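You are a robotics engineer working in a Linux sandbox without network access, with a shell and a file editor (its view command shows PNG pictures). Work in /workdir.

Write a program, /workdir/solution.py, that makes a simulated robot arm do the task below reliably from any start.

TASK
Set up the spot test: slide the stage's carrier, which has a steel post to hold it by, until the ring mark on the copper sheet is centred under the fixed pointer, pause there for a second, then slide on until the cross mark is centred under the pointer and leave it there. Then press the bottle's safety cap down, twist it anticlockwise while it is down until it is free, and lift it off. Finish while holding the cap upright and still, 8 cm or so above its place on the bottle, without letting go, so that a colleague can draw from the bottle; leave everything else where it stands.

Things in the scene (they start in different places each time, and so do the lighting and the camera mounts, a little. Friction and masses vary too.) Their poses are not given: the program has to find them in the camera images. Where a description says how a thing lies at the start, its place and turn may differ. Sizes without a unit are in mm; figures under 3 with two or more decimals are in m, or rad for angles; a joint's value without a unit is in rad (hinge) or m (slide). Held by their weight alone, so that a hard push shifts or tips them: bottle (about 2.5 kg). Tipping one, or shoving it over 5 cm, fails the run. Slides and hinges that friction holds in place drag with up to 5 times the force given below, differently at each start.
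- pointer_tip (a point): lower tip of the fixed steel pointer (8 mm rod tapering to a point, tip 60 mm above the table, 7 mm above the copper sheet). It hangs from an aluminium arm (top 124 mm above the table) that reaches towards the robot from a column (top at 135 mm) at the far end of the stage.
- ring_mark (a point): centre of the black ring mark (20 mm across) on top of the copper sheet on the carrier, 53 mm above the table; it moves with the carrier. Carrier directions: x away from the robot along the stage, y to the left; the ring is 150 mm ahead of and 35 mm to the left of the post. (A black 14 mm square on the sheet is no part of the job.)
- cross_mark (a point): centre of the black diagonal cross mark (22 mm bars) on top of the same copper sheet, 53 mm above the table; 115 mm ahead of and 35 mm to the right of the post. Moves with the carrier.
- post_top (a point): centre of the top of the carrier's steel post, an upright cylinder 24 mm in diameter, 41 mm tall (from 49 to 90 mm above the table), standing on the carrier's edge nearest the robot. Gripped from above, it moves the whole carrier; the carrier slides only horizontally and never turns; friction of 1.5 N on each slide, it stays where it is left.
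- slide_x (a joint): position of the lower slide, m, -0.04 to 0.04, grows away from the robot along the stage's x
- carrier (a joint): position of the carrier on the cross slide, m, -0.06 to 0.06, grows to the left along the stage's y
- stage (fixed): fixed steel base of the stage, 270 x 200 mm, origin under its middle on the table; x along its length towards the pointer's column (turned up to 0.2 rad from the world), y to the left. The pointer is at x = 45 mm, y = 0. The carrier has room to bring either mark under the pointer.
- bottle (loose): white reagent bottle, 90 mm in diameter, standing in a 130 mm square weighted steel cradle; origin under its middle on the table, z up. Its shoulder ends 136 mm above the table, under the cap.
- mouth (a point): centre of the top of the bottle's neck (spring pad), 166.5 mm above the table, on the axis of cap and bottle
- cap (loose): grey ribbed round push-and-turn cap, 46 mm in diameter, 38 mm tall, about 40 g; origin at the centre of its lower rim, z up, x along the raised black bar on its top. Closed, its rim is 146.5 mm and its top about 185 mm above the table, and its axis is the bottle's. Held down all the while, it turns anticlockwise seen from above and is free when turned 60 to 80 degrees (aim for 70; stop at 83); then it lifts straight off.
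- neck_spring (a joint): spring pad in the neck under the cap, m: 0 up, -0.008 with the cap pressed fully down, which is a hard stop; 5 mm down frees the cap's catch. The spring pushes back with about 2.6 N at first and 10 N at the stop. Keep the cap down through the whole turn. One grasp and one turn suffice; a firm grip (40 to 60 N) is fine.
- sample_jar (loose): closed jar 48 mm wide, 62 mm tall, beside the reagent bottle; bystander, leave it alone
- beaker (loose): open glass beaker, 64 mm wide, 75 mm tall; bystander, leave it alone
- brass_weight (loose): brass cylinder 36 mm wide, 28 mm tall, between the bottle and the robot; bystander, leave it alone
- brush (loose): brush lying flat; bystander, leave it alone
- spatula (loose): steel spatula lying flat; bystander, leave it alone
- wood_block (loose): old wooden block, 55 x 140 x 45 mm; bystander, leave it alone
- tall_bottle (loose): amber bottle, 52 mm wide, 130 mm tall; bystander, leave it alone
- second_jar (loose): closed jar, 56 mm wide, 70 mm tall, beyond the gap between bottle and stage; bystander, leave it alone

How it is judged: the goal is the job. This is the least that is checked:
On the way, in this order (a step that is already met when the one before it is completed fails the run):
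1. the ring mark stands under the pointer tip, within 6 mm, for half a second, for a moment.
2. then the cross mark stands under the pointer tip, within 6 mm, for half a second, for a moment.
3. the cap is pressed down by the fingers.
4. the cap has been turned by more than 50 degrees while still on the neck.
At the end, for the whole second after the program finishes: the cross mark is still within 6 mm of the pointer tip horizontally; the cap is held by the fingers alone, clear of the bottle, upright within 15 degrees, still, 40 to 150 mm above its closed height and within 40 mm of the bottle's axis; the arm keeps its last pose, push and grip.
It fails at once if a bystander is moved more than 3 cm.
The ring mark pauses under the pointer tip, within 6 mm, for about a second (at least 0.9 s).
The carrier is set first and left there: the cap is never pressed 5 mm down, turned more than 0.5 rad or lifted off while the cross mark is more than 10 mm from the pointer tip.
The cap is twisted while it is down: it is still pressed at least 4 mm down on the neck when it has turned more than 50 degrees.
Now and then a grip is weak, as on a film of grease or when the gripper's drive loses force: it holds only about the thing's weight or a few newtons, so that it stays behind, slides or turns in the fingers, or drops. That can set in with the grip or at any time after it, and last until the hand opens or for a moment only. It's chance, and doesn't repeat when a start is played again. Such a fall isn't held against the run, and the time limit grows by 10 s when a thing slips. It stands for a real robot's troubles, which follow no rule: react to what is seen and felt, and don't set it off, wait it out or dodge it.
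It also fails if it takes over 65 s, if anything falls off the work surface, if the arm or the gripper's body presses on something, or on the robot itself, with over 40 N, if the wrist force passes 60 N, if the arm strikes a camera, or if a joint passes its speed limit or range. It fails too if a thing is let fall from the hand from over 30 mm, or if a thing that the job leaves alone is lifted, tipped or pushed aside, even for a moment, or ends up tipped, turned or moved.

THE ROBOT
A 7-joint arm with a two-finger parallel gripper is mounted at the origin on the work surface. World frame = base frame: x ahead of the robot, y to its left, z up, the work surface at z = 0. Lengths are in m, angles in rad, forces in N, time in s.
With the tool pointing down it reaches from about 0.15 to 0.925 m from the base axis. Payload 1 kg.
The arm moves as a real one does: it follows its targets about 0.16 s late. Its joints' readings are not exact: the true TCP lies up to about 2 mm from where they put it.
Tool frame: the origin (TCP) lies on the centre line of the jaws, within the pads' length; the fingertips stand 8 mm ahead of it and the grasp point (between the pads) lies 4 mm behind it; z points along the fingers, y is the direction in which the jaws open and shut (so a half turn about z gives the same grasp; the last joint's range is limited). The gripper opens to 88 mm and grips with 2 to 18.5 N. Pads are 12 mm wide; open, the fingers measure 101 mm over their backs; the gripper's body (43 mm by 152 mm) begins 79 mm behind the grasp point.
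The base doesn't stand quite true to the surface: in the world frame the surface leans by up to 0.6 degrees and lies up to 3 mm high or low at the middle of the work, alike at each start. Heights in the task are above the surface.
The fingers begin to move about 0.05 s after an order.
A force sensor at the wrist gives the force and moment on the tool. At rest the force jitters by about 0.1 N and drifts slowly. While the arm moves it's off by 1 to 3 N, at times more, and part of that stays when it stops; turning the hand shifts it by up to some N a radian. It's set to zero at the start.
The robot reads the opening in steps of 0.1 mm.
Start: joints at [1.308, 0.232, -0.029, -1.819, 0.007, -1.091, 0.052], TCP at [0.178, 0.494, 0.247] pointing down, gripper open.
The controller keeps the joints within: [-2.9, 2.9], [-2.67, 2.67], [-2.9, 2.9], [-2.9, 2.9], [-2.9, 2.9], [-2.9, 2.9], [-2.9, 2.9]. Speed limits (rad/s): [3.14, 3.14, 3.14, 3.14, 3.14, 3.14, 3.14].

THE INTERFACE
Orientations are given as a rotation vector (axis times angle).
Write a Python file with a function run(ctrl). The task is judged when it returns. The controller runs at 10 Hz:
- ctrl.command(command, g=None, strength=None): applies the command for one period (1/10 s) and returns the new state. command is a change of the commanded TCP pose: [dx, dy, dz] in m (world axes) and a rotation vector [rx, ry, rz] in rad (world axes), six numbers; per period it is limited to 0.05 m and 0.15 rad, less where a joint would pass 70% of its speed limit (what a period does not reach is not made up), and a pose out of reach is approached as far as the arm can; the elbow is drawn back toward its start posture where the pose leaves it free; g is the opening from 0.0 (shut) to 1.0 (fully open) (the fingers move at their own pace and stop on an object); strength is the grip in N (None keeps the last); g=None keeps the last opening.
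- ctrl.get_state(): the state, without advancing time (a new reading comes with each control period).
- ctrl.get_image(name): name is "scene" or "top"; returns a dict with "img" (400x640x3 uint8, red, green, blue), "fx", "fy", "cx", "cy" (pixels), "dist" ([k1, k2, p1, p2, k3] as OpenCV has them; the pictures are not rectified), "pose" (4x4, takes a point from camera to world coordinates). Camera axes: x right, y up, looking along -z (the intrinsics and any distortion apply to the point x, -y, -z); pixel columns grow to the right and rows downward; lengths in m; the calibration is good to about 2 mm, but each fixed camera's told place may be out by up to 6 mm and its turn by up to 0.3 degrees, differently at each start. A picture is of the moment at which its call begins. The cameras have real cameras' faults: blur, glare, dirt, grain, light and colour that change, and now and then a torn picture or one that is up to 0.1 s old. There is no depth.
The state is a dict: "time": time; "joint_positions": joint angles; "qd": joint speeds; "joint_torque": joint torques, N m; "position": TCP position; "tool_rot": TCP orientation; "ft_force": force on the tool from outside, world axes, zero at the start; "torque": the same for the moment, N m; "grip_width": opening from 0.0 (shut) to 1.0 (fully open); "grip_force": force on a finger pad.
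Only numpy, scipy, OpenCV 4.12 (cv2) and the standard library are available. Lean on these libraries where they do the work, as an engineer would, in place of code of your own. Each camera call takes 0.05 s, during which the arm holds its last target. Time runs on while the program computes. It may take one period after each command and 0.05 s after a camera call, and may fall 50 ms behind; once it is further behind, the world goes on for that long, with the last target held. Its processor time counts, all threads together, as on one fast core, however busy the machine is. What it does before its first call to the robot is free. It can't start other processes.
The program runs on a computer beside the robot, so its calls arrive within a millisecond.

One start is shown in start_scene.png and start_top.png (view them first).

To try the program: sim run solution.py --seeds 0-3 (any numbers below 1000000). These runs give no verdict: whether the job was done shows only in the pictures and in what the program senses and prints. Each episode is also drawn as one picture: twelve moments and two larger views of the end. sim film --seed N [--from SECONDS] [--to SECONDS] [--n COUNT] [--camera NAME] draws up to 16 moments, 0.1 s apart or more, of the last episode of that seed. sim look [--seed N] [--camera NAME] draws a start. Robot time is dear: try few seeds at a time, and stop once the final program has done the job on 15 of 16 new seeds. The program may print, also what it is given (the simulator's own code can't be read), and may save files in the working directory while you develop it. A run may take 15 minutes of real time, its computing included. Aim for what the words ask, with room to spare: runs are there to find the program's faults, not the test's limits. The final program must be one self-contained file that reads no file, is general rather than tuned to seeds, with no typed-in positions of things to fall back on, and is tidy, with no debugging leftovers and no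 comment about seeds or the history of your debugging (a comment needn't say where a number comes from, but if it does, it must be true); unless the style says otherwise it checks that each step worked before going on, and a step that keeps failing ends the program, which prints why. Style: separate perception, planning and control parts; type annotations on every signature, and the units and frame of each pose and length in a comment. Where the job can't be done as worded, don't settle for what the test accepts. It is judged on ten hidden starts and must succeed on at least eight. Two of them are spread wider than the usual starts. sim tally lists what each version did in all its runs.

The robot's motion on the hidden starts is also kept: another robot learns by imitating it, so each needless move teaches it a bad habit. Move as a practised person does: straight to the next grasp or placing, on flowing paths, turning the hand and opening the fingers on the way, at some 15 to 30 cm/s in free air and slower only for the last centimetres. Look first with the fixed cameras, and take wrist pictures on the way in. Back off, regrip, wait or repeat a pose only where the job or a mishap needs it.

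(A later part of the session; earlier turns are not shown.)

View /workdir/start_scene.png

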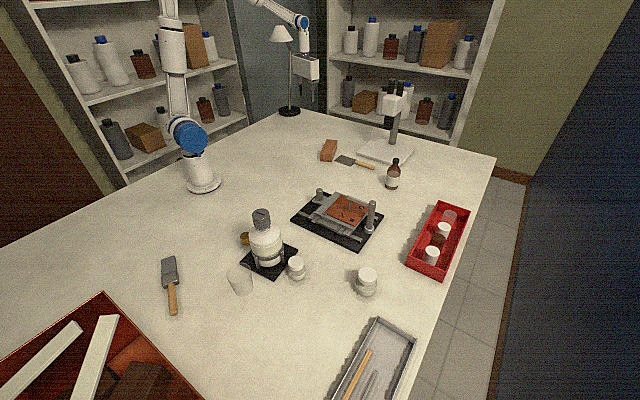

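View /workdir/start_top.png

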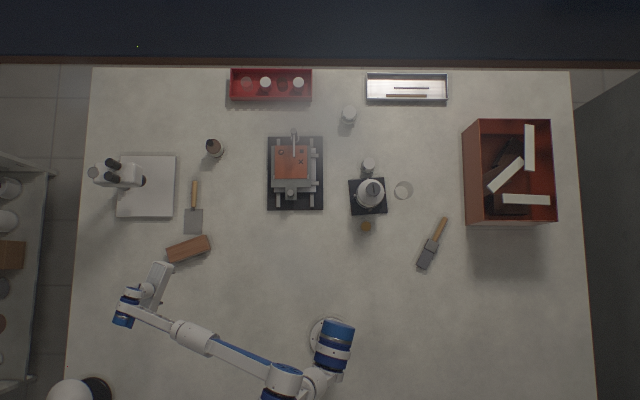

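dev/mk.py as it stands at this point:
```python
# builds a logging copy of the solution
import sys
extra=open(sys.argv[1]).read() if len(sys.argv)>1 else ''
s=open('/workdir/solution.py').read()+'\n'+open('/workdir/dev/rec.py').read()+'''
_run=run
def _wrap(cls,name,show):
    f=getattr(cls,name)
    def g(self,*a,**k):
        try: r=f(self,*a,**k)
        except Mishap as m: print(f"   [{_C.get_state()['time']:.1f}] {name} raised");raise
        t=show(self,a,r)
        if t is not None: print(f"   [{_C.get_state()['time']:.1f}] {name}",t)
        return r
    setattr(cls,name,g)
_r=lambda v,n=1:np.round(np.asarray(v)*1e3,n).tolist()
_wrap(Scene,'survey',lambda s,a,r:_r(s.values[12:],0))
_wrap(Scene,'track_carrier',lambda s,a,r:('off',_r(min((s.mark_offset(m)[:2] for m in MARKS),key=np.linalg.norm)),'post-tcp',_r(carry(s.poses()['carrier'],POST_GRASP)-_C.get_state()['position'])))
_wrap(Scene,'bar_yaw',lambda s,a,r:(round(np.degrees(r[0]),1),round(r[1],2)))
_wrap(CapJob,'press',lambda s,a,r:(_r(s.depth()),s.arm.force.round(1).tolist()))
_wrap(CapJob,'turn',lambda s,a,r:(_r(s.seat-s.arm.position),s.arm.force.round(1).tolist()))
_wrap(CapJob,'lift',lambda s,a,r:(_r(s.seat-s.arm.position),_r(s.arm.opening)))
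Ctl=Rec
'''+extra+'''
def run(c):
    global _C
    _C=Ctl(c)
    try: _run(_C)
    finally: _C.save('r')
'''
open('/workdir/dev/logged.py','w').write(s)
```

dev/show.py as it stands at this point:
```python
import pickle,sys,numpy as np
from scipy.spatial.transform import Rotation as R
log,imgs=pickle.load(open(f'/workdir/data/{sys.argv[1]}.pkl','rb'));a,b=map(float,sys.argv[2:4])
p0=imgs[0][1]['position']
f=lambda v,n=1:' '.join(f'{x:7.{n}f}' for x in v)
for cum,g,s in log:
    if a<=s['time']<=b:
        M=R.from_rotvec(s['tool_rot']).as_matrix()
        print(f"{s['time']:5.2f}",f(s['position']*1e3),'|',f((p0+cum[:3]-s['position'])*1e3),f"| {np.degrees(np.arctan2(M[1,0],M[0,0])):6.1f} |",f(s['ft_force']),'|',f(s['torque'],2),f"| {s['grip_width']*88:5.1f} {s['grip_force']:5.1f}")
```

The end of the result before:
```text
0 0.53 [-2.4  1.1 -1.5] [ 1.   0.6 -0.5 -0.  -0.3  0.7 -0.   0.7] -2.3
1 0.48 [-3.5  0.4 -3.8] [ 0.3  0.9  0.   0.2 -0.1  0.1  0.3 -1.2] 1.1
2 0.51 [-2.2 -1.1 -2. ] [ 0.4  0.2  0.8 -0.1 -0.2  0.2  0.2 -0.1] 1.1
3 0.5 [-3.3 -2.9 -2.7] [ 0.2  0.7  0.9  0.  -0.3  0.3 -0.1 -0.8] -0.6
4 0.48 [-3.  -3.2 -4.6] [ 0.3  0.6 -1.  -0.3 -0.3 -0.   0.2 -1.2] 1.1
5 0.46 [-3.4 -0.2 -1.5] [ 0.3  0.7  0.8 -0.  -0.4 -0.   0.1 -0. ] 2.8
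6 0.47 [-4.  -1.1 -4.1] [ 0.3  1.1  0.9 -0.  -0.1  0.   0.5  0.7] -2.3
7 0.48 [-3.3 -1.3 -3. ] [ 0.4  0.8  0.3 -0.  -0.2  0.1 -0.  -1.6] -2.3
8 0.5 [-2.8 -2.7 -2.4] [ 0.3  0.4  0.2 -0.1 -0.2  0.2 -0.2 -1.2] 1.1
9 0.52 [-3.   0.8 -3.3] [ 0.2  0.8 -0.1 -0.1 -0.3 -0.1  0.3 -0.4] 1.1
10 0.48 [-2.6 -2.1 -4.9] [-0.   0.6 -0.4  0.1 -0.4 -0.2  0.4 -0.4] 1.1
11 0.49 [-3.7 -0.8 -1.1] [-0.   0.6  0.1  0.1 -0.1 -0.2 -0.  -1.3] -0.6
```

```bash
cd /workdir; python3 dev/mk.py; sim run dev/logged.py --seeds 1-4
```

```text
seed 1: ran (18.37 s, 0.57 s of it while the program computed)
  peaks (forces smoothed over 0.04 s; joint_speed as a share of its limit): {'wrist_N': 14.69, 'joint_speed': 0.32}
  printed:
       [0.8] bar_yaw (np.float64(-0.6), 0.95)
       [0.8] survey [-2.0, -0.0, -2.0, -0.0, 0.0, 1.0, 535.0, 135.0, 341.0, -103.0, 12.0, 516.0, -153.0, -375.0]
       [6.2] track_carrier ('off', [1.9, -1.6], 'post-tcp', [0.1, 0.2, 0.3])
    centring the ring: the mark is 2.5 mm from the pointer
       [7.8] track_carrier ('off', [-0.6, 1.0], 'post-tcp', [-0.1, 0.3, 0.2])
       [9.9] track_carrier ('off', [0.3, -1.2], 'post-tcp', [-0.2, 0.1, 0.2])
       [13.7] press (8.1, [-3.7, 1.1, 11.5])
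       [15.4] bar_yaw (np.float64(69.4), 0.86)
       [15.4] turn ([0.5, 0.3, 8.1], [-1.7, -0.7, 13.5])
       [17.1] lift ([4.7, 0.8, -80.0], 45.5)
    Done: the cross is under the pointer and the cap is held above the bottle.
    saved r 1
seed 2: ran (17.37 s, 0.62 s of it while the program computed)
  peaks (forces smoothed over 0.04 s; joint_speed as a share of its limit): {'wrist_N': 18.24, 'joint_speed': 0.33}
  printed:
       [0.9] bar_yaw (np.float64(1.1), 0.95)
       [0.9] survey [-4.0, 0.0, -4.0, 0.0, 1.0, 1.0, 571.0, 104.0, -534.0, -82.0, 35.0, 413.0, -217.0, 125.0]
       [6.5] track_carrier ('off', [-0.3, -0.7], 'post-tcp', [1.5, 1.7, 0.4])
       [8.6] track_carrier ('off', [-0.4, -0.6], 'post-tcp', [1.1, 1.7, 0.7])
       [12.7] press (8.2, [-4.8, 2.2, 15.1])
       [14.4] bar_yaw (np.float64(69.4), 0.76)
       [14.4] turn ([-1.1, -0.7, 8.1], [-0.4, 1.2, 14.2])
       [16.1] lift ([2.9, -1.2, -80.0], 45.4)
    Done: the cross is under the pointer and the cap is held above the bottle.
    saved r 0
seed 3: ran (21.27 s, 0.62 s of it while the program computed)
  peaks (forces smoothed over 0.04 s; joint_speed as a share of its limit): {'wrist_N': 14.8, 'joint_speed': 0.31}
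  printed:
       [0.9] bar_yaw (np.float64(-0.6), 0.96)
       [0.9] survey [-3.0, -3.0, -3.0, 0.0, 0.0, 0.0, 496.0, 219.0, -3.0, -118.0, 12.0, 642.0, -280.0, -305.0]
       [5.8] track_carrier ('off', [-0.5, 1.2], 'post-tcp', [0.1, 1.5, 0.3])
       [8.0] track_carrier ('off', [0.1, -1.6], 'post-tcp', [-0.1, 1.7, 0.1])
    centring the cross: the mark is 1.6 mm from the pointer
       [9.6] track_carrier ('off', [0.2, -1.6], 'post-tcp', [-0.2, 1.8, -0.0])
    centring the cross: the mark is 1.6 mm from the pointer
       [11.3] track_carrier ('off', [-0.9, -0.2], 'post-tcp', [-0.1, 1.8, 0.0])
       [16.5] press (8.1, [-1.9, 1.0, 11.2])
       [18.2] bar_yaw (np.float64(67.7), 0.6)
       [18.2] turn ([0.2, 0.3, 8.2], [-0.9, 0.7, 13.7])
       [20.0] lift ([3.2, -1.0, -80.3], 45.5)
    Done: the cross is under the pointer and the cap is held above the bottle.
    saved r 2
seed 4: ran (24.59 s, 0.64 s of it while the program computed)
  peaks (forces smoothed over 0.04 s; joint_speed as a share of its limit): {'wrist_N': 19.65, 'joint_speed': 0.33}
  printed:
       [0.9] bar_yaw (np.float64(1.1), 0.94)
       [0.9] survey [-3.0, -3.0, -5.0, 0.0, 0.0, 0.0, 588.0, 193.0, 536.0, -98.0, 34.0, 413.0, -139.0, 253.0]
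       [6.4] track_carrier ('off', [0.7, 3.6], 'post-tcp', [0.5, -0.9, 0.5])
    centring the ring: the mark is 3.7 mm from the pointer
       [8.2] track_carrier ('off', [-1.3, -2.0], 'post-tcp', [0.5, -0.8, 0.5])
    centring the ring: the mark is 2.4 mm from the pointer
       [9.8] track_carrier ('off', [1.9, -0.1], 'post-tcp', [0.5, -0.7, 0.5])
    centring the ring: the mark is 1.9 mm from the pointer
       [11.3] track_carrier ('off', [0.4, 0.2], 'post-tcp', [0.5, -0.7, 0.5])
       [14.4] track_carrier ('off', [-0.0, -2.4], 'post-tcp', [0.6, -0.6, 0.3])
    centring the cross: the mark is 2.4 mm from the pointer
       [16.0] track_carrier ('off', [-0.3, -0.5], 'post-tcp', [0.7, -0.5, 0.3])
       [19.9] press (8.2, [-6.6, 2.8, 17.8])
       [21.6] bar_yaw (np.float64(71.1), 0.8)
       [21.6] turn ([0.0, -0.3, 8.1], [-1.6, 0.8, 13.9])
       [23.3] lift ([4.4, -0.7, -79.9], 45.5)
    Done: the cross is under the pointer and the cap is held above the bottle.
    saved r 3
seed 1 drawn, picture: /workdir/pics/film_20_1.png
seed 2 drawn, picture: /workdir/pics/film_20_2.png
seed 3 drawn, picture: /workdir/pics/film_20_3.png
seed 4 drawn, picture: /workdir/pics/film_20_4.png
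4 run
```

```bash
cd /workdir; python3 dev/show.py r3 2.5 16.2; python3 dev/show.py r3 18 24
```

```text
 2.59   418.0   241.0   168.4 |    24.5   -24.2   -16.1 |   40.4 |    -0.8    -0.4    -0.4 |    0.00    0.00   -0.01 |  56.0   0.0
 2.69   434.2   224.0   158.1 |    22.2   -21.6   -16.5 |   38.2 |     0.4     0.3     0.6 |    0.02    0.00   -0.00 |  56.0   0.0
 2.79   448.8   208.6   147.6 |    19.4   -18.6   -16.8 |   36.2 |    -1.3     0.1     0.0 |    0.02   -0.01   -0.00 |  56.0   0.0
 2.89   461.7   194.3   137.1 |    16.0   -14.2   -17.6 |   34.4 |     0.1     1.6     1.1 |    0.01   -0.01   -0.01 |  56.0   0.0
 2.99   472.4   182.3   126.0 |    11.6    -8.8   -19.0 |   32.8 |     0.6     1.5    -0.2 |    0.00    0.00   -0.01 |  56.0   0.0
 3.09   480.2   174.6   114.1 |     5.1    -2.4   -19.9 |   31.7 |    -0.4    -0.2    -1.3 |   -0.01    0.01   -0.01 |  56.0   0.0
 3.19   485.0   172.6   102.0 |     0.2    -0.4   -18.5 |   31.1 |     1.6     0.3     0.3 |    0.00   -0.02   -0.00 |  56.0   0.0
 3.29   485.6   172.4    90.1 |    -0.4    -0.3   -14.9 |   30.9 |     0.8     0.8     0.4 |    0.01    0.00   -0.01 |  56.0   0.0
 3.39   485.4   172.6    80.3 |    -0.1    -0.4   -11.1 |   30.8 |     1.3     0.8     0.0 |    0.01    0.00    0.01 |  56.0   0.0
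 3.49   485.2   172.9    73.2 |    -0.0    -0.7    -7.3 |   30.7 |     0.2     0.9    -0.3 |    0.02    0.00    0.01 |  56.0   0.0
 3.59   485.3   172.9    68.6 |    -0.1    -0.7    -4.2 |   30.7 |     0.6     0.9     0.0 |    0.03   -0.02    0.01 |  56.0   0.0
 3.69   485.4   172.8    66.2 |    -0.1    -0.6    -1.8 |   30.7 |     0.2     0.5    -0.1 |    0.01    0.02   -0.00 |  56.0   0.0
 3.79   485.5   172.8    65.2 |    -0.2    -0.6    -0.8 |   30.7 |     0.2     0.9    -0.0 |    0.03   -0.01    0.00 |  51.9   0.0
 3.89   485.4   172.7    64.5 |    -0.2    -0.5    -0.1 |   30.7 |     0.1     0.6    -0.0 |    0.02    0.00   -0.01 |  35.8   0.0
 3.99   484.9   173.2    64.1 |     0.3    -1.0     0.3 |   30.7 |    -1.2     0.2     2.2 |    0.04    0.23   -0.08 |  23.7  18.5
 4.09   484.9   173.2    64.1 |     1.1    -2.6     0.3 |   30.7 |    -0.9     1.9     0.3 |    0.29    0.20   -0.07 |  23.7  18.5
 4.19   485.0   173.1    64.1 |     3.3    -7.3     0.3 |   30.8 |    -3.0     3.9     1.0 |    0.70    0.51   -0.10 |  23.7  18.5
 4.29   485.9   171.5    64.1 |     6.2   -14.0     0.4 |   30.9 |    -3.2     6.0     0.1 |    0.92    0.55   -0.17 |  23.7  18.5
 4.39   489.1   166.1    64.1 |     8.1   -19.6     0.4 |   31.0 |    -1.8     7.6    -0.7 |    1.17    0.24   -0.21 |  23.7  18.5
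 4.49   493.6   158.0    64.3 |     8.6   -23.0     0.2 |   31.0 |    -0.3     9.2    -6.3 |    1.33   -0.03   -0.25 |  23.7  18.5
 4.59   498.6   147.6    64.3 |     8.5   -24.5    -0.4 |   31.0 |     0.2     9.7    -5.0 |    1.35   -0.02   -0.25 |  23.7  18.5
 4.69   503.9   136.3    64.3 |     7.2   -23.1    -0.9 |   31.0 |     0.8     8.4    -2.7 |    1.35   -0.00   -0.23 |  23.7  18.5
 4.79   508.8   125.7    64.3 |     4.9   -19.7    -1.2 |   31.0 |     0.4     7.2     0.2 |    1.32   -0.01   -0.22 |  23.7  18.5
 4.89   512.5   117.1    64.3 |     2.6   -15.3    -1.2 |   30.9 |     1.0     8.9    -0.4 |    1.28   -0.03   -0.20 |  23.7  18.5
 4.99   514.6   111.2    64.3 |     0.5   -10.7    -1.2 |   30.9 |     0.6     7.8    -0.5 |    1.25   -0.04   -0.18 |  23.7  18.5
 5.09   515.7   108.0    64.2 |    -1.1    -7.2    -1.2 |   30.9 |     0.3     8.4     1.9 |    1.23   -0.02   -0.18 |  23.7  18.5
 5.19   516.2   107.1    64.2 |    -2.0    -5.5    -1.0 |   30.9 |     0.4     7.5     3.0 |    1.20    0.02   -0.18 |  23.7  18.5
 5.29   516.2   107.1    64.3 |    -2.6    -4.7    -0.7 |   30.9 |     0.8     6.8     1.3 |    1.05   -0.05   -0.19 |  23.7  18.5
 5.39   516.2   107.1    64.3 |    -3.1    -3.9    -0.7 |   30.9 |     1.5     5.8    -0.8 |    0.94   -0.24   -0.18 |  23.7  18.5
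 5.49   515.8   106.9    64.3 |    -3.2    -2.8    -0.7 |   30.9 |     2.8     4.8    -1.6 |    0.79   -0.34   -0.16 |  23.7  18.5
 5.59   515.0   106.4    64.3 |    -2.8    -1.5    -0.9 |   30.8 |     3.2     4.8    -1.0 |    0.79   -0.36   -0.13 |  23.7  18.5
 5.69   514.3   106.0    64.3 |    -2.1    -0.0    -1.0 |   30.8 |     3.2     3.7    -0.7 |    0.70   -0.40   -0.06 |  23.7  18.5
 5.79   514.0   105.8    64.3 |    -1.6     1.4    -1.0 |   30.7 |     3.3     2.9    -0.2 |    0.57   -0.46   -0.06 |  23.7  18.5
 5.89   514.0   105.9    64.3 |    -1.2     2.7    -1.0 |   30.7 |     3.5     1.4     0.0 |    0.33   -0.49   -0.03 |  23.7  18.5
 5.99   513.9   105.9    64.2 |    -0.8     4.0    -1.0 |   30.6 |     3.8    -0.6     1.9 |    0.03   -0.52    0.03 |  23.7  18.5
 6.09   513.9   105.9    64.2 |    -0.4     5.2    -0.8 |   30.5 |     4.5    -2.5     3.2 |   -0.33   -0.59    0.07 |  23.7  18.5
 6.19   513.8   106.1    64.2 |     0.1     6.4    -0.5 |   30.5 |     3.7    -3.8     3.2 |   -0.52   -0.55    0.11 |  23.7  18.5
 6.29   513.6   106.4    64.2 |     0.2     2.2    -0.2 |   30.5 |     3.2    -3.8     3.2 |   -0.53   -0.45    0.11 |  23.7  18.5
 6.39   513.7   106.4    64.3 |    -0.0     0.0    -0.0 |   30.5 |     2.5    -2.3     1.5 |   -0.30   -0.31    0.11 |  23.7  18.5
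 6.54   513.7   106.4    64.3 |     0.2     1.0    -0.1 |   30.6 |     3.5    -1.8    -0.3 |   -0.28   -0.52    0.02 |  23.7  18.5
 6.64   513.7   106.4    64.3 |     0.6     2.9    -0.1 |   30.6 |     2.9    -3.0     0.0 |   -0.51   -0.42   -0.00 |  23.7  18.5
 6.74   513.7   106.4    64.3 |     0.8     3.7    -0.1 |   30.6 |     2.2    -4.8     1.2 |   -0.79   -0.30    0.03 |  23.7  18.5
 6.84   513.5   106.8    64.2 |     1.1     4.2     0.1 |   30.6 |     1.9    -5.2     2.4 |   -0.84   -0.19    0.05 |  23.7  18.5
 6.94   513.2   107.3    64.2 |     1.8     4.8     0.3 |   30.5 |     1.4    -5.4     2.8 |   -0.90   -0.14    0.05 |  23.7  18.5
 7.04   512.8   107.8    64.2 |     2.6     5.3     0.6 |   30.5 |     0.9    -6.0     3.0 |   -0.94   -0.08    0.07 |  23.7  18.5
 7.14   512.5   108.4    64.2 |     3.6     5.6     0.9 |   30.5 |     0.5    -6.3     3.1 |   -1.01    0.02    0.09 |  23.7  18.5
 7.24   512.2   108.9    64.2 |     4.7     5.7     1.2 |   30.5 |    -0.3    -6.6     2.4 |   -1.06    0.11    0.08 |  23.7  18.5
 7.34   512.2   109.4    64.3 |     5.6     5.7     1.4 |   30.5 |    -0.2    -6.4     0.5 |   -1.08    0.10    0.10 |  23.7  18.5
 7.44   512.2   109.9    64.3 |     6.4     5.4     1.4 |   30.5 |    -0.5    -6.7    -2.6 |   -1.09    0.07    0.10 |  23.7  18.5
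 7.54   512.6   110.2    64.3 |     6.9     5.1     1.2 |   30.5 |    -0.6    -6.5    -2.0 |   -1.07    0.11    0.11 |  23.7  18.5
 7.64   513.5   110.7    64.3 |     6.7     4.5     1.0 |   30.5 |    -1.1    -5.4    -1.2 |   -1.00    0.12    0.08 |  23.7  18.5
 7.74   514.4   111.2    64.3 |     6.2     3.8     0.9 |   30.5 |    -1.1    -5.6    -0.8 |   -0.94    0.19    0.08 |  23.7  18.5
 7.84   514.9   111.5    64.3 |     5.7     3.0     0.8 |   30.6 |    -1.2    -4.8    -0.3 |   -0.84    0.22    0.07 |  23.7  18.5
 7.94   515.1   111.6    64.3 |     5.2     2.3     0.8 |   30.6 |    -1.7    -4.1     1.1 |   -0.75    0.27    0.03 |  23.7  18.5
 8.04   515.3   111.7    64.2 |     2.0     0.8     0.4 |   30.6 |    -2.0    -3.6     2.7 |   -0.68    0.32    0.03 |  23.7  18.5
 8.14   515.7   111.9    64.3 |    -0.4    -0.3    -0.0 |   30.6 |    -1.4    -3.8     2.2 |   -0.64    0.30    0.01 |  23.7  18.5
 8.29   515.7   111.9    64.3 |    -1.2    -1.4    -0.1 |   30.7 |     1.1    -3.0    -1.1 |   -0.54   -0.13   -0.02 |  23.7  18.5
 8.39   515.7   111.9    64.3 |    -1.7    -2.3    -0.2 |   30.7 |     2.5    -1.8    -3.1 |   -0.40   -0.36   -0.03 |  23.7  18.5
 8.49   515.7   111.9    64.4 |    -1.9    -2.5    -0.5 |   30.7 |     4.1    -0.8    -4.3 |   -0.23   -0.63   -0.07 |  23.7  18.5
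 8.59   515.7   111.9    64.4 |    -2.3    -3.1    -0.9 |   30.8 |     5.1    -0.2    -5.1 |   -0.04   -0.80   -0.09 |  23.7  18.5
 8.69   515.5   111.8    64.3 |    -2.6    -3.8    -1.4 |   30.8 |     5.4     0.7    -3.7 |    0.06   -0.76   -0.09 |  23.7  18.5
 8.79   514.9   111.4    64.3 |    -2.5    -4.2    -1.7 |   30.8 |     4.5     1.7    -1.1 |    0.26   -0.67   -0.14 |  23.7  18.5
 8.89   514.2   111.0    64.2 |    -2.0    -4.4    -1.8 |   30.8 |     3.3     3.0     1.5 |    0.46   -0.55   -0.14 |  23.7  18.5
 8.99   513.7   110.6    64.2 |    -1.4    -4.4    -1.6 |   30.9 |     2.7     4.3     3.5 |    0.70   -0.37   -0.15 |  23.7  18.5
 9.09   513.3   110.3    64.2 |    -0.7    -4.4    -1.2 |   30.9 |     1.9     5.5     5.5 |    0.93   -0.23   -0.17 |  23.7  18.5
 9.19   513.2   110.3    64.2 |    -0.2    -4.5    -0.7 |   30.9 |     1.6     5.7     4.5 |    0.97   -0.20   -0.19 |  23.7  18.5
 9.29   513.1   110.2    64.2 |     0.3    -4.6    -0.3 |   30.9 |     1.7     6.0     3.6 |    0.99   -0.22   -0.17 |  23.7  18.5
 9.39   512.8   110.0    64.2 |     1.1    -4.6     0.1 |   30.9 |     1.6     6.0     3.1 |    1.00   -0.21   -0.20 |  23.7  18.5
 9.49   512.6   109.9    64.2 |     2.0    -4.5     0.4 |   31.0 |     1.5     6.5     3.2 |    1.01   -0.21   -0.21 |  23.7  18.5
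 9.59   512.5   109.8    64.2 |     2.8    -4.4     0.7 |   31.0 |     0.9     6.4     1.7 |    1.01   -0.21   -0.22 |  23.7  18.5
 9.69   512.5   109.8    64.2 |     1.1    -1.8     0.3 |   31.0 |     1.7     5.8     0.6 |    0.92   -0.26   -0.22 |  23.7  18.5
 9.79   512.5   109.9    64.2 |     0.0    -0.0    -0.0 |   30.9 |     1.5     4.3     0.5 |    0.71   -0.24   -0.16 |  23.7  18.5
 9.94   512.4   109.9    64.2 |     1.1    -0.1    -0.0 |   30.8 |     2.1     2.3     0.5 |    0.39   -0.33   -0.09 |  23.7  18.5
10.04   512.4   109.9    64.2 |     1.9    -0.2     0.0 |   30.7 |     1.8     2.7     0.3 |    0.46   -0.29   -0.07 |  23.7  18.5
10.14   512.5   109.9    64.3 |     2.1    -0.2     0.1 |   30.7 |     1.5     3.0    -1.0 |    0.48   -0.16   -0.06 |  23.7  18.5
10.24   512.5   109.9    64.3 |     2.7    -0.2    -0.1 |   30.7 |     0.1     3.4    -1.4 |    0.53    0.02   -0.07 |  23.7  18.5
10.34   512.5   109.9    64.3 |     3.4    -0.3    -0.2 |   30.7 |    -2.4     2.9     1.0 |    0.54    0.45   -0.08 |  23.7  18.5
10.44   512.5   109.8    64.2 |     4.2    -0.3    -0.0 |   30.7 |    -5.8     2.8     4.7 |    0.47    1.00   -0.07 |  23.7  18.5
10.54   512.7   109.9    64.2 |     4.7    -0.4     0.5 |   30.7 |    -6.6     3.0     5.2 |    0.53    1.12   -0.07 |  23.7  18.5
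10.64   513.0   110.1    64.2 |     5.1    -0.6     1.0 |   30.8 |    -6.4     3.2     3.7 |    0.53    1.10   -0.08 |  23.7  18.5
10.74   513.2   110.0    64.2 |     5.4    -0.7     1.3 |   30.8 |    -6.6     3.0     2.3 |    0.52    1.09   -0.08 |  23.7  18.5
10.84   513.4   109.9    64.3 |     5.7    -0.6     1.5 |   30.8 |    -6.5     3.0     1.5 |    0.51    1.04   -0.09 |  23.7  18.5
10.94   513.6   109.7    64.3 |     5.9    -0.5     1.6 |   30.8 |    -6.4     3.4     0.8 |    0.50    1.06   -0.08 |  23.7  18.5
11.04   513.8   109.6    64.3 |     5.9    -0.4     1.7 |   30.8 |    -6.9     3.4     0.3 |    0.49    1.04   -0.08 |  23.7  18.5
11.14   513.9   109.6    64.3 |     2.2    -0.1     0.7 |   30.8 |    -6.2     3.1     0.3 |    0.47    1.03   -0.07 |  23.7  18.5
11.24   514.0   109.6    64.2 |    -0.1     0.0     0.1 |   30.7 |    -6.6     3.4     4.6 |    0.54    1.06   -0.05 |  23.7  18.5
11.39   514.0   109.6    64.2 |    -0.0     0.0     0.1 |   30.7 |    -3.7     3.7     2.9 |    0.61    0.62   -0.03 |  23.7  18.5
11.49   514.0   109.6    64.2 |    -0.0     0.0     0.0 |   30.7 |    -3.1     3.2     2.6 |    0.56    0.61   -0.03 |  23.7  18.5
11.59   514.0   109.6    64.3 |    -0.0     0.0     0.0 |   30.7 |    -3.1     3.0     1.9 |    0.52    0.57   -0.03 |  23.7  18.5
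11.69   514.0   109.6    64.3 |    -0.0     0.0     0.0 |   30.7 |    -2.6     2.5     0.9 |    0.47    0.50   -0.03 |  23.7  18.5
11.79   514.0   109.6    64.3 |    -0.0    -0.0     0.0 |   30.7 |    -2.2     2.0     0.2 |    0.38    0.44   -0.05 |  23.7  18.5
11.89   514.0   109.6    64.3 |    -0.0    -0.0    -0.0 |   30.7 |    -1.6     1.5    -0.6 |    0.29    0.37   -0.05 |  23.7  18.5
11.99   514.0   109.7    64.3 |    -0.1     1.6    -0.0 |   30.7 |    -1.5     0.9    -1.1 |    0.20    0.34   -0.03 |  23.7  18.5
12.09   514.0   109.7    64.3 |    -0.5     6.6    -0.2 |   30.6 |    -1.4    -0.5    -1.0 |   -0.04    0.32    0.02 |  23.7  18.5
12.19   513.7   110.2    64.4 |    -0.8    14.7    -0.3 |   30.5 |    -0.3    -6.9    -3.3 |   -1.09    0.18    0.09 |  23.7  18.5
12.29   512.5   114.7    64.3 |    -0.3    22.4    -0.7 |   30.3 |    -1.0    -7.6    -2.5 |   -1.16    0.24    0.19 |  23.7  18.5
12.39   511.9   123.4    64.3 |    -0.1    27.0    -0.9 |   30.2 |    -0.8    -8.7    -1.0 |   -1.18    0.29    0.22 |  23.7  18.6
12.49   511.9   134.4    64.3 |    -0.6    29.5    -1.0 |   30.1 |    -1.2    -9.5    -1.3 |   -1.23    0.26    0.20 |  23.7  18.6
12.59   511.8   147.3    64.2 |    -1.2    29.9    -1.1 |   30.1 |    -0.3    -7.2    -0.6 |   -1.19    0.26    0.18 |  23.7  18.6
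12.69   511.6   160.6    64.2 |    -1.9    27.2    -1.2 |   30.1 |     0.5    -7.3     0.2 |   -1.18    0.26    0.19 |  23.7  18.6
12.79   511.0   172.3    64.2 |    -2.2    22.4    -1.2 |   30.1 |     0.2    -7.5     0.7 |   -1.13    0.25    0.17 |  23.7  18.6
12.89   510.3   181.3    64.2 |    -2.2    17.2    -1.1 |   30.2 |    -0.2    -7.0     0.4 |   -1.06    0.24    0.12 |  23.7  18.6
12.99   509.4   187.1    64.2 |    -1.8    12.1    -1.1 |   30.2 |     0.1    -6.8     0.4 |   -1.02    0.24    0.12 |  23.7  18.5
13.09   508.7   189.7    64.1 |    -1.3     8.5    -1.0 |   30.2 |    -0.7    -6.4     0.2 |   -0.97    0.25    0.10 |  23.7  18.5
13.19   508.5   190.2    64.1 |    -1.2     7.1    -1.0 |   30.2 |    -0.9    -6.4     0.4 |   -0.93    0.26    0.12 |  23.7  18.5
13.29   508.5   190.2    64.1 |    -1.1     6.1    -0.9 |   30.2 |    -0.7    -6.1     0.2 |   -0.95    0.26    0.10 |  23.7  18.5
13.39   508.5   190.2    64.1 |    -1.0     5.2    -0.9 |   30.3 |    -1.0    -5.6     0.5 |   -0.88    0.30    0.10 |  23.7  18.5
13.49   508.6   190.2    64.1 |    -1.0     4.3    -0.8 |   30.3 |    -1.4    -5.1     1.3 |   -0.77    0.38    0.03 |  23.7  18.5
13.59   508.6   190.2    64.1 |    -1.0     3.4    -0.7 |   30.4 |    -2.1    -4.1     2.4 |   -0.64    0.45    0.01 |  23.7  18.5
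13.69   508.6   190.2    64.1 |    -1.0     2.5    -0.5 |   30.4 |    -1.2    -3.9     1.1 |   -0.62    0.33   -0.01 |  23.7  18.5
13.79   508.6   190.2    64.1 |    -0.9     1.6    -0.4 |   30.5 |    -0.7    -4.6     0.4 |   -0.74    0.21   -0.04 |  23.7  18.5
13.89   508.6   190.2    64.2 |    -0.9     0.7    -0.3 |   30.5 |     0.0    -4.2    -0.1 |   -0.73    0.13   -0.07 |  23.7  18.5
13.99   508.6   190.2    64.2 |    -0.9    -0.2    -0.4 |   30.6 |     0.4    -3.8    -0.8 |   -0.73    0.01   -0.09 |  23.7  18.5
14.09   508.6   190.2    64.2 |    -0.8    -1.1    -0.4 |   30.6 |     1.1    -3.5    -1.4 |   -0.69   -0.07   -0.12 |  23.7  18.5
14.19   508.6   190.2    64.2 |    -0.8    -2.0    -0.6 |   30.7 |     1.4    -2.7    -1.6 |   -0.56   -0.14   -0.16 |  23.7  18.5
14.29   508.6   190.2    64.2 |    -0.3    -0.8    -0.2 |   30.7 |     1.3    -2.4    -2.3 |   -0.49   -0.19   -0.18 |  23.7  18.5
14.39   508.6   190.2    64.2 |     0.0    -0.0    -0.0 |   30.7 |     1.3    -2.1    -2.3 |   -0.50   -0.23   -0.18 |  23.7  18.5
14.54   508.6   190.2    64.2 |    -0.0    -1.3    -0.0 |   30.7 |     3.0    -1.8    -5.2 |   -0.43   -0.51   -0.16 |  23.7  18.5
14.64   508.6   190.1    64.2 |    -0.0    -2.4    -0.6 |   30.7 |     3.3    -0.8    -5.8 |   -0.27   -0.54   -0.18 |  23.7  18.5
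14.74   508.6   190.1    64.2 |    -0.0    -2.6    -1.1 |   30.8 |     2.2    -0.4    -4.6 |   -0.18   -0.40   -0.22 |  23.7  18.5
14.84   508.6   190.1    64.2 |    -0.0    -3.3    -1.6 |   30.8 |     1.6     0.6    -3.4 |   -0.03   -0.24   -0.25 |  23.7  18.5
14.94   508.6   190.1    64.2 |    -0.1    -4.2    -1.9 |   30.8 |    -0.4     1.3    -1.8 |    0.10    0.04   -0.27 |  23.7  18.5
15.04   508.6   190.0    64.1 |    -0.1    -5.1    -2.0 |   30.9 |    -1.8     2.8     2.8 |    0.35    0.34   -0.28 |  23.7  18.5
15.14   508.6   190.0    64.0 |    -0.1    -5.9    -1.6 |   30.9 |    -3.5     4.8     6.9 |    0.64    0.67   -0.32 |  23.7  18.5
15.24   508.7   189.8    64.0 |    -0.2    -6.6    -1.0 |   31.0 |    -3.3     5.0     6.3 |    0.72    0.60   -0.32 |  23.7  18.5
15.34   508.9   189.5    64.1 |    -0.5    -7.2    -0.4 |   31.0 |    -1.7     5.7     3.4 |    0.85    0.36   -0.35 |  23.7  18.5
15.44   509.0   189.3    64.2 |    -0.7    -7.7    -0.1 |   31.0 |    -0.5     7.0     0.2 |    0.99    0.09   -0.36 |  23.7  18.5
15.54   509.1   189.2    64.2 |    -1.0    -8.1    -0.1 |   31.0 |     0.7     7.2    -1.9 |    1.08   -0.11   -0.38 |  23.7  18.5
15.64   509.0   188.8    64.2 |    -1.1    -8.3    -0.3 |   31.0 |     0.9     7.7    -1.7 |    1.08   -0.11   -0.39 |  23.7  18.5
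15.74   508.9   188.3    64.2 |    -1.1    -8.2    -0.5 |   31.1 |     0.6     7.5    -1.8 |    1.07   -0.10   -0.41 |  23.7  18.5
15.84   508.8   188.1    64.2 |    -0.4    -3.1    -0.2 |   31.1 |     0.2     7.3    -1.1 |    1.03   -0.10   -0.40 |  23.7  18.5
15.94   508.8   188.1    64.2 |     0.0    -0.1    -0.0 |   31.0 |     2.3     3.5    -4.0 |    0.46   -0.40   -0.34 |  23.7  18.5
16.09   508.2   187.5    64.4 |     0.6     0.7    -0.1 |   30.9 |    -0.3     0.2    -0.2 |    0.00    0.00   -0.01 |  27.7   0.0
16.19   508.4   187.0    64.6 |     0.4     1.1     2.5 |   30.9 |    -0.3     0.3     0.0 |    0.02    0.02    0.00 |  40.6   0.0
18.09   420.4  -116.7   219.3 |    -7.8   -19.9   -16.0 |  -60.4 |     1.8    -0.5     1.1 |    0.03   -0.01    0.00 |  70.0   0.0
18.19   416.7  -129.1   210.6 |    -4.7    -9.3   -19.9 |  -65.2 |     0.6     0.3    -0.3 |    0.01   -0.02    0.01 |  70.0   0.0
18.29   414.5  -135.7   199.7 |    -2.5    -2.8   -19.5 |  -68.6 |     0.0     0.2    -2.3 |    0.04   -0.03   -0.01 |  70.0   0.0
18.39   413.3  -138.0   188.3 |    -1.3    -0.4   -16.3 |  -70.6 |     0.3    -0.3    -0.2 |    0.01   -0.03   -0.02 |  70.0   0.0
18.49   412.8  -137.9   178.2 |    -0.8    -0.5   -12.0 |  -71.3 |     0.4     1.0    -0.1 |    0.04   -0.03   -0.02 |  70.0   0.0
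18.59   412.5  -137.8   170.7 |    -0.5    -0.6    -7.7 |  -71.5 |    -0.1     0.8    -0.6 |    0.02   -0.02   -0.00 |  70.0   0.0
18.69   412.4  -137.8   166.0 |    -0.4    -0.6    -4.4 |  -71.6 |     0.1     1.3     0.3 |    0.04   -0.02   -0.02 |  70.0   0.0
18.79   412.4  -137.8   163.4 |    -0.3    -0.6    -1.9 |  -71.7 |     0.4     1.1    -0.0 |    0.04   -0.01   -0.01 |  70.0   0.0
18.89   412.3  -137.9   162.2 |    -0.3    -0.5    -0.7 |  -71.7 |     0.5     0.7     0.4 |    0.03   -0.00   -0.03 |  70.0   0.0
18.99   412.3  -138.0   161.4 |    -0.2    -0.4     0.1 |  -71.7 |     0.9     0.8     0.6 |    0.04   -0.02   -0.01 |  65.9   0.0
19.09   412.2  -138.0   161.4 |    -0.2    -0.4     0.2 |  -71.7 |     0.8     0.9     0.1 |   -0.00    0.05   -0.03 |  49.8   0.4
19.19   411.7  -138.3   161.5 |     0.3    -0.1     0.0 |  -71.7 |    -0.0     0.8     0.1 |   -0.03    0.14   -0.01 |  45.5  18.5
19.29   411.7  -138.3   161.5 |     0.3    -0.1    -1.9 |  -71.7 |    -0.5     0.5     1.9 |   -0.03    0.25    0.01 |  45.5  18.5
19.39   411.8  -138.3   160.7 |     0.2    -0.1    -4.1 |  -71.7 |    -1.9     1.0     3.9 |    0.02    0.45    0.00 |  45.5  18.5
19.49   411.8  -138.3   159.1 |    -0.2    -0.1    -5.6 |  -71.7 |    -2.4     0.7     5.3 |    0.04    0.59    0.01 |  45.5  18.5
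19.59   411.9  -138.3   156.8 |    -0.6    -0.1    -5.3 |  -71.7 |    -2.8     1.3     7.4 |    0.10    0.64   -0.01 |  45.5  18.5
19.69   411.9  -138.4   154.9 |    -1.1    -0.0    -4.4 |  -71.7 |    -3.3     1.2     9.3 |    0.15    0.70   -0.01 |  45.5  18.5
19.79   411.9  -138.4   153.8 |    -1.7    -0.0    -3.8 |  -71.7 |    -3.5     2.0    10.5 |    0.19    0.71   -0.01 |  45.5  18.5
19.89   411.9  -138.4   153.3 |    -2.3     0.0    -3.7 |  -71.7 |    -5.7     3.6    18.4 |    0.47    1.09    0.00 |  45.5  18.5
19.99   411.9  -138.4   153.3 |    -3.3     0.4    -3.4 |  -71.6 |    -4.9     3.3    18.8 |    0.46    1.00   -0.01 |  45.5  18.5
20.09   411.9  -138.4   153.4 |    -4.2     0.6    -3.0 |  -70.6 |    -2.6     2.1    14.8 |    0.30    0.58   -0.02 |  45.5  18.5
20.19   412.0  -138.2   153.4 |    -4.7     0.4    -3.0 |  -68.0 |    -0.3     1.7    11.8 |    0.16    0.20   -0.04 |  45.5  18.5
20.29   411.8  -138.0   153.4 |    -4.6     0.3    -3.3 |  -63.6 |     0.4     0.9    11.2 |    0.11    0.07   -0.03 |  45.5  18.5
20.39   411.7  -138.0   153.4 |    -4.4     0.2    -3.6 |  -58.0 |     0.8     1.3    11.6 |    0.12    0.12   -0.05 |  45.5  18.5
20.49   411.8  -138.0   153.4 |    -4.6     0.2    -3.9 |  -52.0 |    -1.1     1.0    13.2 |    0.18    0.15   -0.04 |  45.5  18.5
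20.59   412.1  -138.0   153.4 |    -5.0     0.2    -4.0 |  -45.8 |    -0.2     0.9    13.6 |    0.20    0.18   -0.04 |  45.5  18.5
20.69   412.0  -137.9   153.4 |    -5.0     0.2    -4.1 |  -39.6 |    -0.9     1.6    14.6 |    0.24    0.24   -0.05 |  45.5  18.5
20.79   411.9  -138.0   153.4 |    -5.0     0.2    -4.1 |  -33.4 |    -2.2     1.9    15.6 |    0.25    0.33   -0.06 |  45.5  18.5
20.89   411.8  -138.0   153.4 |    -5.2     0.3    -4.0 |  -27.2 |    -1.2     1.7    14.5 |    0.25    0.27   -0.04 |  45.5  18.5
20.99   411.8  -138.0   153.4 |    -5.4     0.3    -4.0 |  -20.9 |    -0.6     1.7    13.8 |    0.22    0.18   -0.05 |  45.5  18.5
21.09   411.7  -138.0   153.4 |    -5.4     0.3    -4.1 |  -14.8 |    -0.6     1.7    13.5 |    0.20    0.15   -0.04 |  45.5  18.5
21.19   411.7  -138.0   153.4 |    -5.5     0.3    -4.2 |   -9.2 |    -0.7     2.1    13.4 |    0.18    0.14   -0.02 |  45.5  18.5
21.29   411.7  -138.0   153.4 |    -5.6     0.3    -4.3 |   -5.2 |    -0.8     1.3    14.8 |    0.19    0.14   -0.02 |  45.5  18.5
21.39   411.7  -138.0   153.4 |    -5.7     0.4    -4.3 |   -3.0 |    -0.7     1.7    14.4 |    0.20    0.14   -0.02 |  45.5  18.5
21.69   411.6  -138.0   153.4 |    -5.7     0.4    -0.9 |   -1.7 |    -0.1     1.3    10.9 |    0.10    0.02   -0.04 |  45.5  18.5
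21.79   411.4  -138.0   154.6 |    -5.5     0.3     1.5 |   -1.7 |     2.7     0.4     9.2 |   -0.03   -0.43   -0.03 |  45.5  18.5
21.89   410.5  -137.7   156.9 |    -4.4     0.0     2.7 |   -1.7 |     1.5     0.3     6.3 |   -0.09   -0.27   -0.03 |  45.5  18.5
21.99   409.3  -137.1   159.3 |    -3.3    -0.6     3.8 |   -1.6 |     1.1     0.4     4.5 |   -0.10   -0.22    0.01 |  45.5  18.5
22.09   408.6  -137.3   162.0 |    -2.5    -0.3     4.6 |   -1.6 |     4.0    -1.5    -1.7 |   -0.40   -0.67    0.00 |  45.5  18.5
22.19   407.7  -137.3   165.0 |    -1.2    -0.6     5.1 |   -1.7 |     4.5    -0.2    -1.6 |   -0.27   -0.71   -0.00 |  45.5  18.5
22.29   407.1  -137.2   168.7 |    -0.1    -0.7     8.9 |   -1.7 |     4.3    -1.3    -1.9 |   -0.27   -0.70   -0.01 |  45.5  18.5
22.39   405.0  -136.5   174.4 |     2.3    -1.6    14.7 |   -1.7 |     1.4     1.2    -0.4 |    0.06    0.00   -0.02 |  45.5  18.5
22.49   405.0  -136.7   183.9 |     2.3    -1.4    20.7 |   -1.7 |     0.2     1.8    -0.5 |    0.03    0.00   -0.02 |  45.5  18.5
22.59   406.3  -137.0   197.6 |     1.1    -1.1    20.6 |   -1.7 |     0.6     0.8    -1.9 |    0.04   -0.01   -0.02 |  45.5  18.5
22.69   406.7  -137.1   211.3 |     0.7    -1.0    17.7 |   -1.6 |     0.6     0.2    -0.7 |    0.02    0.00    0.00 |  45.5  18.5
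22.79   406.9  -137.2   223.2 |     0.5    -0.9    13.7 |   -1.6 |    -0.9     1.3     0.6 |    0.02   -0.00   -0.02 |  45.5  18.5
22.89   407.2  -137.3   232.5 |     0.1    -0.7     9.0 |   -1.7 |     0.5    -0.3     0.1 |    0.03   -0.02   -0.01 |  45.5  18.5
22.99   407.5  -137.5   238.6 |    -0.1    -0.6     3.0 |   -1.7 |    -0.1     0.9     0.0 |    0.03   -0.01   -0.00 |  45.5  18.5
23.09   407.4  -137.5   240.8 |    -0.1    -0.6     0.7 |   -1.7 |    -0.2     0.8     0.0 |    0.03   -0.02    0.00 |  45.5  18.5
23.19   407.3  -137.5   241.3 |     0.1    -0.6     0.2 |   -1.7 |     0.1     0.9    -0.1 |    0.02    0.01   -0.01 |  45.5  18.5
23.29   407.3  -137.6   241.5 |     0.0    -0.5     0.1 |   -1.7 |    -0.0     1.0     0.0 |    0.03   -0.00   -0.01 |  45.5  18.5
```

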